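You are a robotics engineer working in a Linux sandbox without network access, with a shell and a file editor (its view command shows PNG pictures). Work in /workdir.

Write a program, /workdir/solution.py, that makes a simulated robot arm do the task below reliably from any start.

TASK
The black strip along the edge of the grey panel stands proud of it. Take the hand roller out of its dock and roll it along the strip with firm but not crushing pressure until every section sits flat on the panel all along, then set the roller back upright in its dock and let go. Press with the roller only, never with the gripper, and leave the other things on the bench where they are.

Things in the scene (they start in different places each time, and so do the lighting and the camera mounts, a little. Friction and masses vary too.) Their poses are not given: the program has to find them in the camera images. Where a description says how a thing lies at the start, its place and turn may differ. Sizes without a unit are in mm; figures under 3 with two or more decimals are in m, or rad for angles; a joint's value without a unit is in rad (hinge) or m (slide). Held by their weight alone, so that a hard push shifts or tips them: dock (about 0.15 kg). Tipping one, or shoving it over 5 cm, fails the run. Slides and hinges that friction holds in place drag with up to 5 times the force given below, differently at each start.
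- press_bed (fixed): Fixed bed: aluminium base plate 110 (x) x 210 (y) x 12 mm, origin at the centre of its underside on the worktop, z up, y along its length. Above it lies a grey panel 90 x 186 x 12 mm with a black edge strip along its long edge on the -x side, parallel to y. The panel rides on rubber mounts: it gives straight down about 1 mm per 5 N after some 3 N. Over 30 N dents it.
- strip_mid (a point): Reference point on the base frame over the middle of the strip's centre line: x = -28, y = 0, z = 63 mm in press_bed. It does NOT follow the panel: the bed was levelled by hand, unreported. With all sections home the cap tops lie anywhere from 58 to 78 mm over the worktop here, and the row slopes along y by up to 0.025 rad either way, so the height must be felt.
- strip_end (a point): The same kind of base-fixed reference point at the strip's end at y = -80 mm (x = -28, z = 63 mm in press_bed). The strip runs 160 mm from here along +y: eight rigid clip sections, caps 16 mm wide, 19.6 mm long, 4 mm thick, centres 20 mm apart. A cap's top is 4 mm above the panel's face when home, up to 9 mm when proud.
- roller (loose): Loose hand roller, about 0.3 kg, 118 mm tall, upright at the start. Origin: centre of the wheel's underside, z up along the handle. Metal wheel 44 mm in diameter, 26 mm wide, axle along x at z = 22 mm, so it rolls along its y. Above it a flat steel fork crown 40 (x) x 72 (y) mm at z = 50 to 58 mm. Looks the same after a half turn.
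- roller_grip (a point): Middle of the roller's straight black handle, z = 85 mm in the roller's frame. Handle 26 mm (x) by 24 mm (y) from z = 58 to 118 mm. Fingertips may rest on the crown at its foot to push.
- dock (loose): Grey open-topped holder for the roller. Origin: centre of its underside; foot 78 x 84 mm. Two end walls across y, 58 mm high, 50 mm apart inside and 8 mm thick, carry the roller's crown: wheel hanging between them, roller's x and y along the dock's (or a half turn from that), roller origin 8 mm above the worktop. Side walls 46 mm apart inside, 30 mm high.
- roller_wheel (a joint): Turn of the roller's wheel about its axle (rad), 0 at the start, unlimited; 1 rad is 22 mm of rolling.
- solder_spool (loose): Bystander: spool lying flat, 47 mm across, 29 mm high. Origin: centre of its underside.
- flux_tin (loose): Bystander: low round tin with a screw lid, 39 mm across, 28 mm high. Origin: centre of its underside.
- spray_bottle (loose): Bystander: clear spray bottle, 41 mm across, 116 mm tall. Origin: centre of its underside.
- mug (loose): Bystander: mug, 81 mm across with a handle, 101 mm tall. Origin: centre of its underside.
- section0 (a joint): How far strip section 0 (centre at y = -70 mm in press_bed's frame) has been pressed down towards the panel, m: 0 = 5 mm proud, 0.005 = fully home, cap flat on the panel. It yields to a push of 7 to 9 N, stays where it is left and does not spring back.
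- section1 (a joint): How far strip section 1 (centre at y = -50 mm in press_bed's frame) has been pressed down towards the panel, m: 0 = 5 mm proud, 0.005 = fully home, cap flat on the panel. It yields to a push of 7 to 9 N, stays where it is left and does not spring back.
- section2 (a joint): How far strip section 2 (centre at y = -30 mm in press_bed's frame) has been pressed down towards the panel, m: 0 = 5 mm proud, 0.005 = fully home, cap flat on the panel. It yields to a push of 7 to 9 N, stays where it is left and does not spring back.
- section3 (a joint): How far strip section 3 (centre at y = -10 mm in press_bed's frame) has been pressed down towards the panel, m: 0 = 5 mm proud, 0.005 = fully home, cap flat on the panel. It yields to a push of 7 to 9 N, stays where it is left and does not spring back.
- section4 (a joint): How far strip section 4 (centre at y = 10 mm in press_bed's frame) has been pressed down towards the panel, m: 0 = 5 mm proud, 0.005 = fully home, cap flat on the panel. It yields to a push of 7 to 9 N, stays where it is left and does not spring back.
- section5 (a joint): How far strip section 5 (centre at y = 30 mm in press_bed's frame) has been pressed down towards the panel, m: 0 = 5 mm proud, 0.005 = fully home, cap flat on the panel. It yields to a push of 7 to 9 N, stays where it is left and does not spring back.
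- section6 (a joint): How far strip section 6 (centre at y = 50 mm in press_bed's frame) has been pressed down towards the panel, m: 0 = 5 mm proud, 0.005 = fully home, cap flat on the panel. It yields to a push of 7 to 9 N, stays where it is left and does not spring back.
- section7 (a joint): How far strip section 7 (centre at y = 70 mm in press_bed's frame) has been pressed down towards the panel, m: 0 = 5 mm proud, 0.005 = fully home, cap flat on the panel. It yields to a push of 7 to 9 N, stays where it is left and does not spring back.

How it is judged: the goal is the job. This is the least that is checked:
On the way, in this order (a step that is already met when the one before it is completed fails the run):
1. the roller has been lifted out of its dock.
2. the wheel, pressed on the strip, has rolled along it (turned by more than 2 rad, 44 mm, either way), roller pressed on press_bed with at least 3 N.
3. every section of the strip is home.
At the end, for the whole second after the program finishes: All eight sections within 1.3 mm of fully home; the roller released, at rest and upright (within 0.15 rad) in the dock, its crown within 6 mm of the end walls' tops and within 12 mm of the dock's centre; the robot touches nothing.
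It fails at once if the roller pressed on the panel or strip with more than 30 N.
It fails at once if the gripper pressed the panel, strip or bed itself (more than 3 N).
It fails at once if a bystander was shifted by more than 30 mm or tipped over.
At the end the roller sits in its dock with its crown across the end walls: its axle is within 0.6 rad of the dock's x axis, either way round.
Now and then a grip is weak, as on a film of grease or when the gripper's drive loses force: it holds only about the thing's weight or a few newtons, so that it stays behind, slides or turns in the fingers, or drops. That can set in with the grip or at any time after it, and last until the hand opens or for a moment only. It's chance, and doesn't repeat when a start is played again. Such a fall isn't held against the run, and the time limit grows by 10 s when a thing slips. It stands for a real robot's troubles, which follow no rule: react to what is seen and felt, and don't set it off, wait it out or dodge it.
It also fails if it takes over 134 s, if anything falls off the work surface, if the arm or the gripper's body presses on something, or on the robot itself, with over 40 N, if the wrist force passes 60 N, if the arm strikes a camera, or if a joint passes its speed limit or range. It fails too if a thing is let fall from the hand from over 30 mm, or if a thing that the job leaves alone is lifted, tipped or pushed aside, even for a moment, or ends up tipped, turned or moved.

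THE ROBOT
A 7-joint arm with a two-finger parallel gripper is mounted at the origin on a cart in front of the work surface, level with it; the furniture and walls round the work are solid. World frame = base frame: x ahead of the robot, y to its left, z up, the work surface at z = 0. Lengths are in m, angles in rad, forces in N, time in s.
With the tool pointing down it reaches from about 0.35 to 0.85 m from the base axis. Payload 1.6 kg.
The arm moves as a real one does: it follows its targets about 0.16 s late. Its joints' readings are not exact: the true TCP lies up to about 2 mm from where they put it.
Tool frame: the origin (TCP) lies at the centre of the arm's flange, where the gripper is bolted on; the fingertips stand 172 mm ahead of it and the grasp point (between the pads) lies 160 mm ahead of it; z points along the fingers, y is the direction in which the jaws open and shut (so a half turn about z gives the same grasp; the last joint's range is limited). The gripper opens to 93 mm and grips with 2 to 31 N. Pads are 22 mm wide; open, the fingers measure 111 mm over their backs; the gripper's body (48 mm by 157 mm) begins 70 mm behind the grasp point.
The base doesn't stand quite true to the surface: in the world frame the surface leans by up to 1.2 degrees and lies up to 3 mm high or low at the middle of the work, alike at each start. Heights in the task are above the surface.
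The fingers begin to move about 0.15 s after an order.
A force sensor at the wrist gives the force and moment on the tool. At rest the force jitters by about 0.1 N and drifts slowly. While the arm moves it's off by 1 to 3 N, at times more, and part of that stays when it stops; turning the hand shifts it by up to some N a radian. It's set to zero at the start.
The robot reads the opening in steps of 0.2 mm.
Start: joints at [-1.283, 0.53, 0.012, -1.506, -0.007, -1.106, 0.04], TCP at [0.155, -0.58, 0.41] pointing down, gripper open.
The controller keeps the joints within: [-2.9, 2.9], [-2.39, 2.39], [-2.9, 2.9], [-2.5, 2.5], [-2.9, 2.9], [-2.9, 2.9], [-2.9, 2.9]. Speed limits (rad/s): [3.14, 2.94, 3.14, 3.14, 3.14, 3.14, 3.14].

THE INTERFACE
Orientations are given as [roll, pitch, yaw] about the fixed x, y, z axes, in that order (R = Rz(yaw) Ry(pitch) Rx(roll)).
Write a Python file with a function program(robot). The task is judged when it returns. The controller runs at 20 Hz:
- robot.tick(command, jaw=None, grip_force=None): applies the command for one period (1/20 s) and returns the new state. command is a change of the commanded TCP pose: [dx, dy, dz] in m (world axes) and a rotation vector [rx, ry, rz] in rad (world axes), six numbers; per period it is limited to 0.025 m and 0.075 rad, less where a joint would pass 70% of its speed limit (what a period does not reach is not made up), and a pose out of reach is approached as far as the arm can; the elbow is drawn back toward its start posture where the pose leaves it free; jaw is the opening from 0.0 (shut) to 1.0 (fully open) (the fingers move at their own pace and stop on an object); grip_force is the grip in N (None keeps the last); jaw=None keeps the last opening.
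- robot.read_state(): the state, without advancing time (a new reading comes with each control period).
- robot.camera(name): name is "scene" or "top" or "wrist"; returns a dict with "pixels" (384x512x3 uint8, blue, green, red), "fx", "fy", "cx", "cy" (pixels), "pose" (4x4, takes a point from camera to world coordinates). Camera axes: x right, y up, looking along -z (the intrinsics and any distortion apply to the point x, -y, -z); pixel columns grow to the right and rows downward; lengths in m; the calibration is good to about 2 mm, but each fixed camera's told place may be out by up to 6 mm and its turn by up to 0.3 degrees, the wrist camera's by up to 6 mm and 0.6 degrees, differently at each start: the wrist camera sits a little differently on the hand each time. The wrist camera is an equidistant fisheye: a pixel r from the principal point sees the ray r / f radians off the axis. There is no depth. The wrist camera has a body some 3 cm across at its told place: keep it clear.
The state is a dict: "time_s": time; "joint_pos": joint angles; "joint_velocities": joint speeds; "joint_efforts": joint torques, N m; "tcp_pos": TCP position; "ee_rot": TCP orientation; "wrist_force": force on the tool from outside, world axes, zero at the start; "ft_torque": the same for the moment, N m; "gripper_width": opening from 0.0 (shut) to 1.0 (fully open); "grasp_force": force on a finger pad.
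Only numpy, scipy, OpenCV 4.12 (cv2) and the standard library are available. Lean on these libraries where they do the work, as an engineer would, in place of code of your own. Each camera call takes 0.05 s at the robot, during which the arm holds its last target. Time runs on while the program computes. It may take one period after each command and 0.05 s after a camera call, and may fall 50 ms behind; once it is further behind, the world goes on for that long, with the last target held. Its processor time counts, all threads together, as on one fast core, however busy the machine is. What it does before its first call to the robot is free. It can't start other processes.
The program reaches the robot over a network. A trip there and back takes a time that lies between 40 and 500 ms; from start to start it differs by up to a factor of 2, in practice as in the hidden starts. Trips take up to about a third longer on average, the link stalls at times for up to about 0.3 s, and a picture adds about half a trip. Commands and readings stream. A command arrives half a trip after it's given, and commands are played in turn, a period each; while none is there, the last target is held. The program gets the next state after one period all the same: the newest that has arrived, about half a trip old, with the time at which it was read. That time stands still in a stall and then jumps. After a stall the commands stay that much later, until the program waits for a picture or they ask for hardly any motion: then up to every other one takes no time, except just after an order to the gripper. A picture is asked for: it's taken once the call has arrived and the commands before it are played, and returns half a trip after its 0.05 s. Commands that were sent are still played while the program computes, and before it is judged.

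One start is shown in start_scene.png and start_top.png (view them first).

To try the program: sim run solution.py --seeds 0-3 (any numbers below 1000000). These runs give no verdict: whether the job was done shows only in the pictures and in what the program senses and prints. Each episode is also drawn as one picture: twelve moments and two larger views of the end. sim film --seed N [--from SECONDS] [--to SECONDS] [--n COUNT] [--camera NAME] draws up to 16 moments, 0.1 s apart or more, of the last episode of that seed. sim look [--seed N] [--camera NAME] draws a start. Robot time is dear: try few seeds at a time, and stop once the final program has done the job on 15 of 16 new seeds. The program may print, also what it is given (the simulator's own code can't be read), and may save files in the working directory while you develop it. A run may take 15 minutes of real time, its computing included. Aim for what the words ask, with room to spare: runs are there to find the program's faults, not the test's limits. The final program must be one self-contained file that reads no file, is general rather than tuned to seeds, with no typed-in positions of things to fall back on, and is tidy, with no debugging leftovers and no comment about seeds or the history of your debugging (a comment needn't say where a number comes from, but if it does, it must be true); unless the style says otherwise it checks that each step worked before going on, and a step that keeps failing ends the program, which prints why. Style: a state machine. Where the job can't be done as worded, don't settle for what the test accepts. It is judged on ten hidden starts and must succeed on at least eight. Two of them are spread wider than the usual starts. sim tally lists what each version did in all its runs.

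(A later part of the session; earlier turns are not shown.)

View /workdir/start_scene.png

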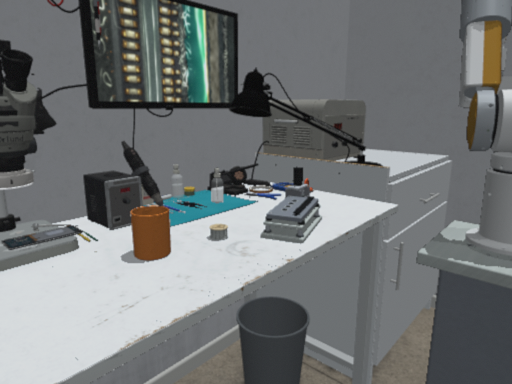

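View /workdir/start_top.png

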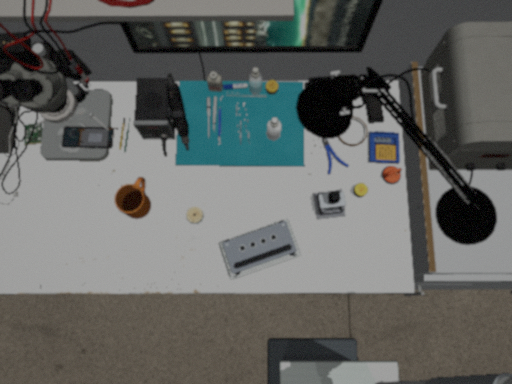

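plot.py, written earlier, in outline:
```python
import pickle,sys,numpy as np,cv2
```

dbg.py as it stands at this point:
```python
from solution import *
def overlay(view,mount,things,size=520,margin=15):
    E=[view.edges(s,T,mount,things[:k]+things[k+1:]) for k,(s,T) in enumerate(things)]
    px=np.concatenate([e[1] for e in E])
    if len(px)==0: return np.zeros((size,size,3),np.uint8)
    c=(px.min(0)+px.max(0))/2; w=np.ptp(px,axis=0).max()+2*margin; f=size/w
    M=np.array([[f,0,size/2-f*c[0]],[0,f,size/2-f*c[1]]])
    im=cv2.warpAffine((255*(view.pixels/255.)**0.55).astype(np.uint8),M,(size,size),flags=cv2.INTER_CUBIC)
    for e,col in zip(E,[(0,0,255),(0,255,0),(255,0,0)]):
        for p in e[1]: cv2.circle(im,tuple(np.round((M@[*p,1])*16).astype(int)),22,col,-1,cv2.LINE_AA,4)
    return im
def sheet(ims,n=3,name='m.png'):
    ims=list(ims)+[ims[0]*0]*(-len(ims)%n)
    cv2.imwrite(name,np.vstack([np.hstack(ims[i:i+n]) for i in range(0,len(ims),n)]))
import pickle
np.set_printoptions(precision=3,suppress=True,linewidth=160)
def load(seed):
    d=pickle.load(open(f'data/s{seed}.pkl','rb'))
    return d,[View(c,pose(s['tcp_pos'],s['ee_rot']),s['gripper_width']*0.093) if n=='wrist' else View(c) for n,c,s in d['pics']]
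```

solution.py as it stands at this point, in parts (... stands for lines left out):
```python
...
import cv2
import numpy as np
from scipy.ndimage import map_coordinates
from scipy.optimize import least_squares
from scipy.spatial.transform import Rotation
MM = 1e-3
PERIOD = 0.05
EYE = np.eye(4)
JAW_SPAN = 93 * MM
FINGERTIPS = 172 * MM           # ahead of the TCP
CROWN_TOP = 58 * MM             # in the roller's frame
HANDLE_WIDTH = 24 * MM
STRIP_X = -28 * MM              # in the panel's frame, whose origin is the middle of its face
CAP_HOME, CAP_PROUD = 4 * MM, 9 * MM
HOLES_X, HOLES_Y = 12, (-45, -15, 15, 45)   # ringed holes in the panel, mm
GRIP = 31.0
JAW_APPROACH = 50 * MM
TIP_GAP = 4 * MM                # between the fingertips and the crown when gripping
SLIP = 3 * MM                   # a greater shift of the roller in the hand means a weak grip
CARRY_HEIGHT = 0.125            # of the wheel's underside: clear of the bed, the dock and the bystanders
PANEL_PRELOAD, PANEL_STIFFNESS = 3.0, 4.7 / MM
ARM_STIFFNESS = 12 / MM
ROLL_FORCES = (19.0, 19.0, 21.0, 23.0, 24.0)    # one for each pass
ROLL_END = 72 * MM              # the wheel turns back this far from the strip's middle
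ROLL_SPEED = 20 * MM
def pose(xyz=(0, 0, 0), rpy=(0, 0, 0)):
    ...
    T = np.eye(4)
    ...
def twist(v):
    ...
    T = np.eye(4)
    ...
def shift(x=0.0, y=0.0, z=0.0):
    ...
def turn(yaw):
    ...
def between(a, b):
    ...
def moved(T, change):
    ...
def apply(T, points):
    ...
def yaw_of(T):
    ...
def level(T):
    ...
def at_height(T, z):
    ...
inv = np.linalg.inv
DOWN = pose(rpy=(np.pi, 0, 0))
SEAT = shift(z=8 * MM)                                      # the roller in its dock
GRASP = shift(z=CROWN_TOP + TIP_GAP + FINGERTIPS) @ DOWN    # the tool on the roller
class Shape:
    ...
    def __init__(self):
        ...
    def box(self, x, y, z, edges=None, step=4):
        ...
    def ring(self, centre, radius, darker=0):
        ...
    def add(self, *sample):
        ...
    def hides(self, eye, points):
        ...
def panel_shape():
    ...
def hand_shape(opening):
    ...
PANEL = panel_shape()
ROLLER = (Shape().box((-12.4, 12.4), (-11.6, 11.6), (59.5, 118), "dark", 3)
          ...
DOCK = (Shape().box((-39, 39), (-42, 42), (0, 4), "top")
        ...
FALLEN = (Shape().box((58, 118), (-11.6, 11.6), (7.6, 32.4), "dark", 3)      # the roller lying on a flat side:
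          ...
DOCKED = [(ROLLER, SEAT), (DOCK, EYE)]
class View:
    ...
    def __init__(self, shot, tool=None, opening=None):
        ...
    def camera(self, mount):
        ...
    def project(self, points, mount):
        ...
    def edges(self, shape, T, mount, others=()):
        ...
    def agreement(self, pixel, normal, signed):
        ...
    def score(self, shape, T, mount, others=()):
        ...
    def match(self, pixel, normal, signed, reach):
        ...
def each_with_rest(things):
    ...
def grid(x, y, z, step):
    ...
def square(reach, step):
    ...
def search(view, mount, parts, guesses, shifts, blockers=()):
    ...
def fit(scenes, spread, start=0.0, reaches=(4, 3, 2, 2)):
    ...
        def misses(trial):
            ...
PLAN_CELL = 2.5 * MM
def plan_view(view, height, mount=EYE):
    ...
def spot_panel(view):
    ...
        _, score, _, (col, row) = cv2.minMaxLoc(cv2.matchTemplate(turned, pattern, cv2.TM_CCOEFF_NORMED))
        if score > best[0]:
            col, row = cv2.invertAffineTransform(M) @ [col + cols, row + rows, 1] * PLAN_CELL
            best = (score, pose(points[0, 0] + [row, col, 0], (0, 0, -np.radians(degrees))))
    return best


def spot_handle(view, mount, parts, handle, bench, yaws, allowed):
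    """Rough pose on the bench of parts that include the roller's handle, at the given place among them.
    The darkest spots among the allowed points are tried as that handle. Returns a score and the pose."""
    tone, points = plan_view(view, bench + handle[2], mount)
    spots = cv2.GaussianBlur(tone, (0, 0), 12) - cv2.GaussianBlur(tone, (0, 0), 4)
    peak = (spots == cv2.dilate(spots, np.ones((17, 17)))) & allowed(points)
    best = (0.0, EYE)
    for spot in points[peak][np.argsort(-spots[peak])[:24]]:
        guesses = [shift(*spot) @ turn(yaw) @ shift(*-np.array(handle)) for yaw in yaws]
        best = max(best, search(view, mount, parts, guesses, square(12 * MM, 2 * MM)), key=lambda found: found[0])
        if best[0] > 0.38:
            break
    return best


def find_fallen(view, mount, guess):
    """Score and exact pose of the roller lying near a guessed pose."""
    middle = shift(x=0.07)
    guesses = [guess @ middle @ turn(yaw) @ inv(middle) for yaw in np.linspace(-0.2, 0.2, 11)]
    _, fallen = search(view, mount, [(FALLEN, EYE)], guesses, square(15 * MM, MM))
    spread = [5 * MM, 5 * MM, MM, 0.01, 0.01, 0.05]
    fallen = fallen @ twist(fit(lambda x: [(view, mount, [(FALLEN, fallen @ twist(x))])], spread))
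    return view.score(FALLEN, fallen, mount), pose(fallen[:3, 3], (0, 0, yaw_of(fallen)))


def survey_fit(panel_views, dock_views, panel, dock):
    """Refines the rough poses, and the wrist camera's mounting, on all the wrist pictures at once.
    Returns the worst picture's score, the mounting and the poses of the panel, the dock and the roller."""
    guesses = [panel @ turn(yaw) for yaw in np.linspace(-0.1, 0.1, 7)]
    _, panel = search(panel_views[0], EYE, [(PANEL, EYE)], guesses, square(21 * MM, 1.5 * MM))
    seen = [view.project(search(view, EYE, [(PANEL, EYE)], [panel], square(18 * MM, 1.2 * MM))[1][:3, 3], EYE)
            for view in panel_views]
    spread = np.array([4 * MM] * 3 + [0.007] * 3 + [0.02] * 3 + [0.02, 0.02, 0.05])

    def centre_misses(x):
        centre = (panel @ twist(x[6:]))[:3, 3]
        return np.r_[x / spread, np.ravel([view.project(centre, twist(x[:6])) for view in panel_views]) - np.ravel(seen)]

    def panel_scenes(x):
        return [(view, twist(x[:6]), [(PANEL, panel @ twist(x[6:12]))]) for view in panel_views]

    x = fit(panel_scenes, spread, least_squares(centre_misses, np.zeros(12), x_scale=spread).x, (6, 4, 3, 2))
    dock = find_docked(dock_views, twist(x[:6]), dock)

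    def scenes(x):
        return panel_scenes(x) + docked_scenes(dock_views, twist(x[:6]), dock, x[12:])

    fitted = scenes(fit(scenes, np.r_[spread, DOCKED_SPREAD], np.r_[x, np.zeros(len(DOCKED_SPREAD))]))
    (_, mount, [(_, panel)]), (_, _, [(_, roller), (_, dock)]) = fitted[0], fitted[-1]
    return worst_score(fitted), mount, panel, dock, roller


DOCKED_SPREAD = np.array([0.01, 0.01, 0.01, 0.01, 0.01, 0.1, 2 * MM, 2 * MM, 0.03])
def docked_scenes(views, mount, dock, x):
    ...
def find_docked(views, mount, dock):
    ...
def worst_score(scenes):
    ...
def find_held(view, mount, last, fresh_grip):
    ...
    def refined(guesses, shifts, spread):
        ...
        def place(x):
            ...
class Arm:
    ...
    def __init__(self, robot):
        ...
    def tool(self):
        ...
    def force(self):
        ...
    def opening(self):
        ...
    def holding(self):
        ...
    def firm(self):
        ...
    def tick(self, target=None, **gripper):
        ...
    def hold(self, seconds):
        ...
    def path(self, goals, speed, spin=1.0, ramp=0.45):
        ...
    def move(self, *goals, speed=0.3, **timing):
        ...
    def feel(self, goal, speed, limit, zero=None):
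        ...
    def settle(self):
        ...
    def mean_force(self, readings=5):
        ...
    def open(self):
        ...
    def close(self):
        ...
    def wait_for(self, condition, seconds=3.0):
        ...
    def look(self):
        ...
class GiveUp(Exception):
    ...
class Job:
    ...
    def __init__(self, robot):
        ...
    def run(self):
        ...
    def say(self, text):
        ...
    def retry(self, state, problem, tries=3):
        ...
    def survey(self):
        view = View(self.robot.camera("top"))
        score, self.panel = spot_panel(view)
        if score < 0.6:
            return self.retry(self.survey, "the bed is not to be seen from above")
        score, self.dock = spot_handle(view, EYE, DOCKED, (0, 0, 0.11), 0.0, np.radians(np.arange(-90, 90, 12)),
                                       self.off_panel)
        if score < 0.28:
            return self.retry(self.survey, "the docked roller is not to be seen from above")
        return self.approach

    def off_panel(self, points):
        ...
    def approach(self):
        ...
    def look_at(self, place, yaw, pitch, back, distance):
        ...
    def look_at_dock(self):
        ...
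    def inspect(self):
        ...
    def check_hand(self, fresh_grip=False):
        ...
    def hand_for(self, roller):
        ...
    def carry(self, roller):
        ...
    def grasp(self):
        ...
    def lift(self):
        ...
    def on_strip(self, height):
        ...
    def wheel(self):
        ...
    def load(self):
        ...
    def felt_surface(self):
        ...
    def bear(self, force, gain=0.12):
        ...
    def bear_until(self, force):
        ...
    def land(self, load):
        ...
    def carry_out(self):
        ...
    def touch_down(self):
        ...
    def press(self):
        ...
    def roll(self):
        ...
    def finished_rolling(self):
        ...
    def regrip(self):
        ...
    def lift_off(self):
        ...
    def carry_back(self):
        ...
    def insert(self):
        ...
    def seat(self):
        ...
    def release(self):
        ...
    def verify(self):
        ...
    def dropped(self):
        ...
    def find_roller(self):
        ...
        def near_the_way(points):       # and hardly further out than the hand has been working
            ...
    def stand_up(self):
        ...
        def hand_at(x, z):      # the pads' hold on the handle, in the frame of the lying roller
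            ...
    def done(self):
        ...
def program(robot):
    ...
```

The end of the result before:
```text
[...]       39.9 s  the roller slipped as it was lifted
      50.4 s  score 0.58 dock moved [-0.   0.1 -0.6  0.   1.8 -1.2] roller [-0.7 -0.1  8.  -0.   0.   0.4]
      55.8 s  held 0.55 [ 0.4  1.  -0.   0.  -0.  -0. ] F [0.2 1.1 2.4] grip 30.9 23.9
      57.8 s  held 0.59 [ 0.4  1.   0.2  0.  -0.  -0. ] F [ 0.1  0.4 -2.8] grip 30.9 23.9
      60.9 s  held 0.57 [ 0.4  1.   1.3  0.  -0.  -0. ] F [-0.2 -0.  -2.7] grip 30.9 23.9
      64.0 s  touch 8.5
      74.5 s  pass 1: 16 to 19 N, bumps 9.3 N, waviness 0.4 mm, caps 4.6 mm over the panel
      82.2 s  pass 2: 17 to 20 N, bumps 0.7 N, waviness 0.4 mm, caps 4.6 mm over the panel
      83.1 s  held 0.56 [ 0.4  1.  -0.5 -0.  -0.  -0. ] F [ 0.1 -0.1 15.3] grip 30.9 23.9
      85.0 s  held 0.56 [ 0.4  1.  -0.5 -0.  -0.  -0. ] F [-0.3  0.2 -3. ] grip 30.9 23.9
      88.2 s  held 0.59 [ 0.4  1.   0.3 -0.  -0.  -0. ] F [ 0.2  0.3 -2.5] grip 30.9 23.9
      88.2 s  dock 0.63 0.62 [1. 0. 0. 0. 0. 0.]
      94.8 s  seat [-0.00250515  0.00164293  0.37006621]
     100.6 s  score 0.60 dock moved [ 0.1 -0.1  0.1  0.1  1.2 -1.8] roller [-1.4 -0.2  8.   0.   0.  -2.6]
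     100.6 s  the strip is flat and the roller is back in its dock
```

```bash
cd /workdir; python3 - <<'E'
from plot import *
ims=[]
for s,a,b in ((21,17,42),(37,22,40)):
    plot(s,a,b);i=cv2.imread('p.png');ims+=[i[:280],i[540:810],i[1080:]]
cv2.imwrite('p.png',np.vstack(ims))
E
```

View /workdir/p.png

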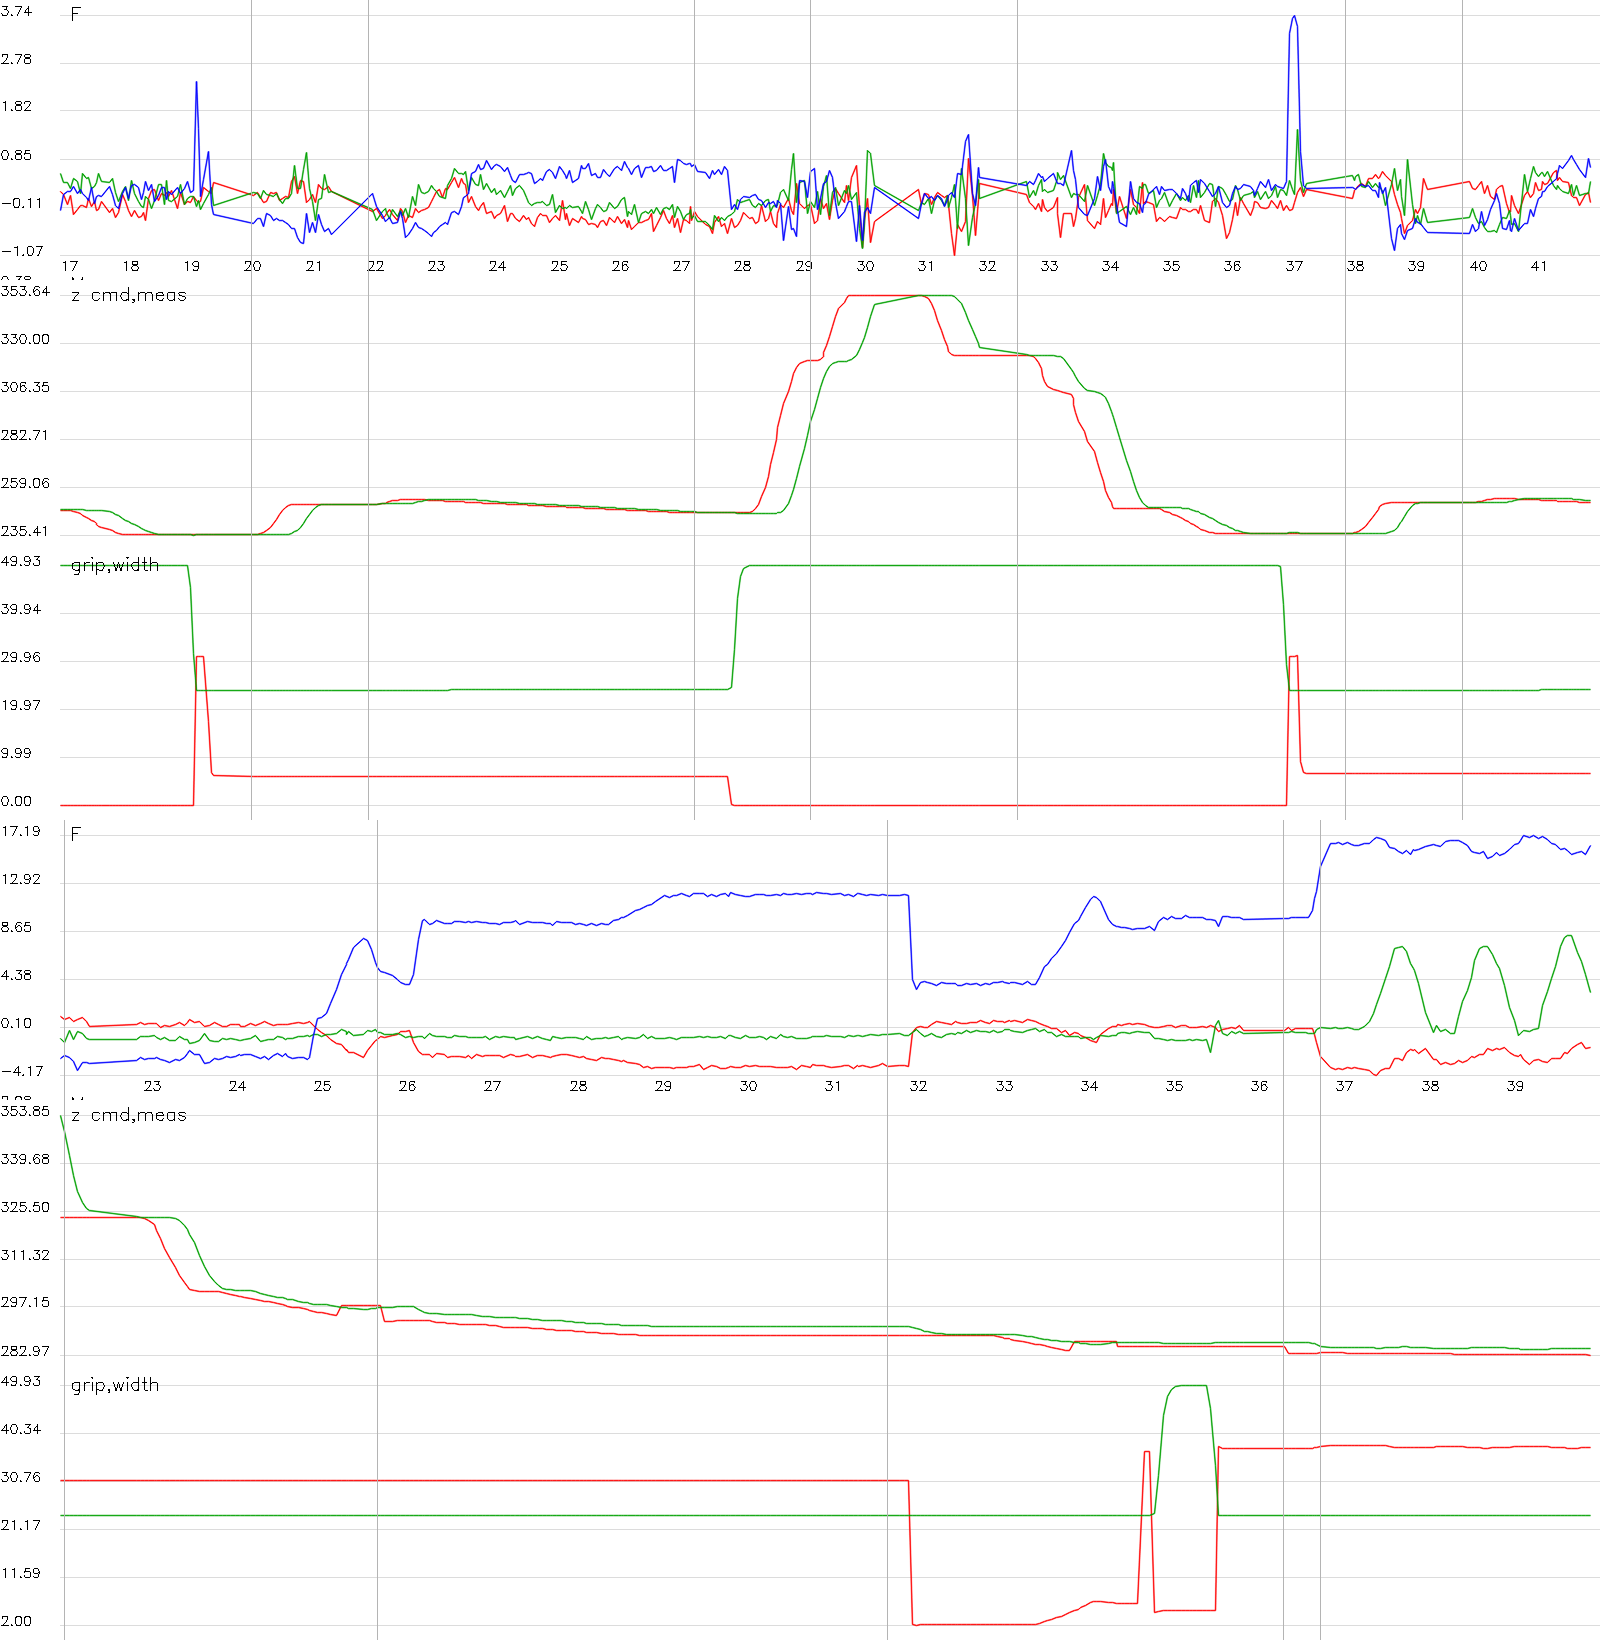

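```bash
cd /workdir; python3 - <<'E'
import pickle,numpy as np
X=[]
for k in [5,6,7,8,9,10,26,42,20,46,29,37,25,21]:
    d=pickle.load(open(f'data/s{k}.pkl','rb'));T=[t for t,s in d['says'] if s=='roll'];T1=[t for t,s in d['says'] if s=='lift_off'][0]
    L=[l for l in d['log'] if T[0]+1<l[2]['time_s']<T1]
    r=np.mean([np.hypot(*l[2]['tcp_pos'][:2]) for l in L]);g=np.mean([l[2]['tcp_pos'][2]-l[3][2,3] for l in L]);F=np.mean([l[2]['wrist_force'][2] for l in L])-d['job']['tare'][2]
    X.append((r,g/F*1e3));print(k,'%.2f %.3f %.3f trim %.2f'%(r,g/F*1e3,g/F*1e3/r**2,d['job']['trim']*1e3))
s=open('solution.py').read()
def rep(a,b,new):
    global s
    i=s.index(a);j=s.index(b,i);s=s[:i]+new+s[j:]
def sub(a,b):
    global s
    assert a in s,a
    s=s.replace(a,b)
rep("FALLEN = ","DOCKED = ",'''FALLEN = (Shape().box((-12.4, 12.4), (-11.6, 11.6), (59.5, 118), "dark", 3).box((-20, 20), (-36, 36), (50, 58), "all")
          .box((-13, 13), (-15, 15), (7, 37)).ring((13, 0, 22), 22, axis=(1, 0, 0)).ring((-13, 0, 22), 22, axis=(-1, 0, 0)))
# The ways a fallen roller comes to rest, in a frame on the bench whose x axis runs from wheel to handle.
FLAT = pose((0, 0, 20 * MM), (0, np.pi / 2, 0))
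HANDLE_DOWN = pose((0, 0, 55 * MM), (0, np.pi / 2 + 0.38, 0)) @ turn(np.pi / 2)      # on the crown's end and the handle
HANDLE_UP = pose((0, 0, 13.4 * MM), (0, np.pi / 2 - 0.40, 0)) @ turn(np.pi / 2)      # on the crown's end and the wheel
''')
rep("    def ring(","    def add",'''    def ring(self, centre, radius, darker=0, axis=(0, 0, 1)):
        """Adds a circle, in mm, seen from the side its axis points to. It may be known to be
        darker outside (1) or inside (-1)."""
        axis = np.array(axis)
        for angle in np.linspace(0, 2 * np.pi, max(12, radius), endpoint=False):
            out = Rotation.from_rotvec(axis * angle).apply([0, 1, 0])
            self.add((centre + radius * out) * MM, np.cross(axis, out), axis, -axis if darker else out, darker * out)
        return self

''')
rep("def find_fallen","def survey_fit",'''def spot_fallen(view, mount, bench, allowed):
    """Score, rough pose and way of resting of a roller that lies on the bench."""
    yaws = np.radians(np.arange(0, 360, 10))
    return max(((*spot_handle(view, mount, [(FALLEN, rest)], apply(rest, np.array([0, 0, 0.095])), bench, yaws, allowed, 6), rest)
                for rest in (FLAT, HANDLE_DOWN, HANDLE_UP)), key=lambda found: found[0])


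def find_fallen(view, mount, guess):
    """Score, exact pose and way of resting of the roller lying near a guessed pose."""
    middle = shift(x=0.07)
    guesses = [guess @ middle @ turn(yaw) @ inv(middle) for yaw in np.linspace(-0.2, 0.2, 9)]
    _, place, rest = max(((*search(view, mount, [(FALLEN, rest)], guesses, square(20 * MM, MM)), rest)
                          for rest in (FLAT, HANDLE_DOWN, HANDLE_UP)), key=lambda found: found[0])
    spread = [5 * MM, 5 * MM, MM, 0.01, 0.01, 0.05]
    place = place @ twist(fit(lambda x: [(view, mount, [(FALLEN, place @ twist(x) @ rest)])], spread))
    return view.score(FALLEN, place @ rest, mount), pose(place[:3, 3], (0, 0, yaw_of(place))), rest


''')
sub("bench, yaws, allowed):\n    \"\"\"Rough","bench, yaws, allowed, tries):\n    \"\"\"Rough");sub("[:24]]","[:tries]]");sub("                                       self.off_panel)","                                       self.off_panel, 24)")
open('solution.py','w').write(s)
E
cat > t8.py <<'E'
from dbg import *
import time
ims=[]
for s,k in ((13,-2),(14,-1),(15,-2),(27,-2),(16,-1)):
    d,V=load(s);J=d['job'];v=V[k]
    dock=J['dock'][:2,3];strip=(J['panel']@shift(STRIP_X,J['along']))[:2,3];mid=(dock+strip)/2
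    def al(p): return (np.linalg.norm(p[...,:2]-mid,axis=-1)<np.linalg.norm(dock-mid)+.1)&(p[...,0]<max(dock[0],strip[0])+.07)&(np.abs(apply(inv(J['panel']),p))[...,:2]>[.05,.1]).any(-1)&(np.abs(apply(inv(J['dock']),p))[...,:2]>[.04,.04]).any(-1)
    t=time.time();sc,T,rest=spot_fallen(v,J['mount'],J['dock'][2,3],al);t=time.time()-t
    s2,T2,r2=find_fallen(V[-1] if s==13 else v,J['mount'],T)
    print(s,sc,rest[2,3],s2,r2[2,3],t);ims+=[overlay(v,J['mount'],[(FALLEN,T@rest)],400,20),overlay(V[-1] if s==13 else v,J['mount'],[(FALLEN,T2@r2)],400,20)]
sheet(ims,4)
E
python3 t8.py
```

View /workdir/m.png

```text
5 0.56 0.111 0.358 trim 0.48
6 0.57 0.142 0.431 trim 0.80
7 0.53 0.116 0.409 trim 0.63
8 0.50 0.098 0.397 trim 0.22
9 0.50 0.108 0.426 trim 0.43
10 0.54 0.106 0.364 trim 0.50
26 0.56 0.132 0.419 trim 0.72
42 0.58 0.123 0.368 trim 0.77
20 0.49 0.092 0.390 trim 0.20
46 0.56 0.119 0.381 trim 0.80
29 0.58 0.126 0.380 trim 0.80
37 0.64 0.084 0.206 trim 0.12
25 0.46 0.074 0.351 trim -0.07
21 0.46 0.114 0.539 trim 0.70
13 0.48734915746401436 0.02 0.39731976 0.02 1.470036268234253
14 0.47761837641398114 0.055 0.5734965 0.0134 1.1296167373657227
15 0.45295900617327006 0.0134 0.32686216 0.0134 1.5792524814605713
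27 0.5568821581104134 0.055 0.60858077 0.055 1.231614351272583
16 0.46060991890822783 0.055 0.6037343 0.055 1.111999273300171
```

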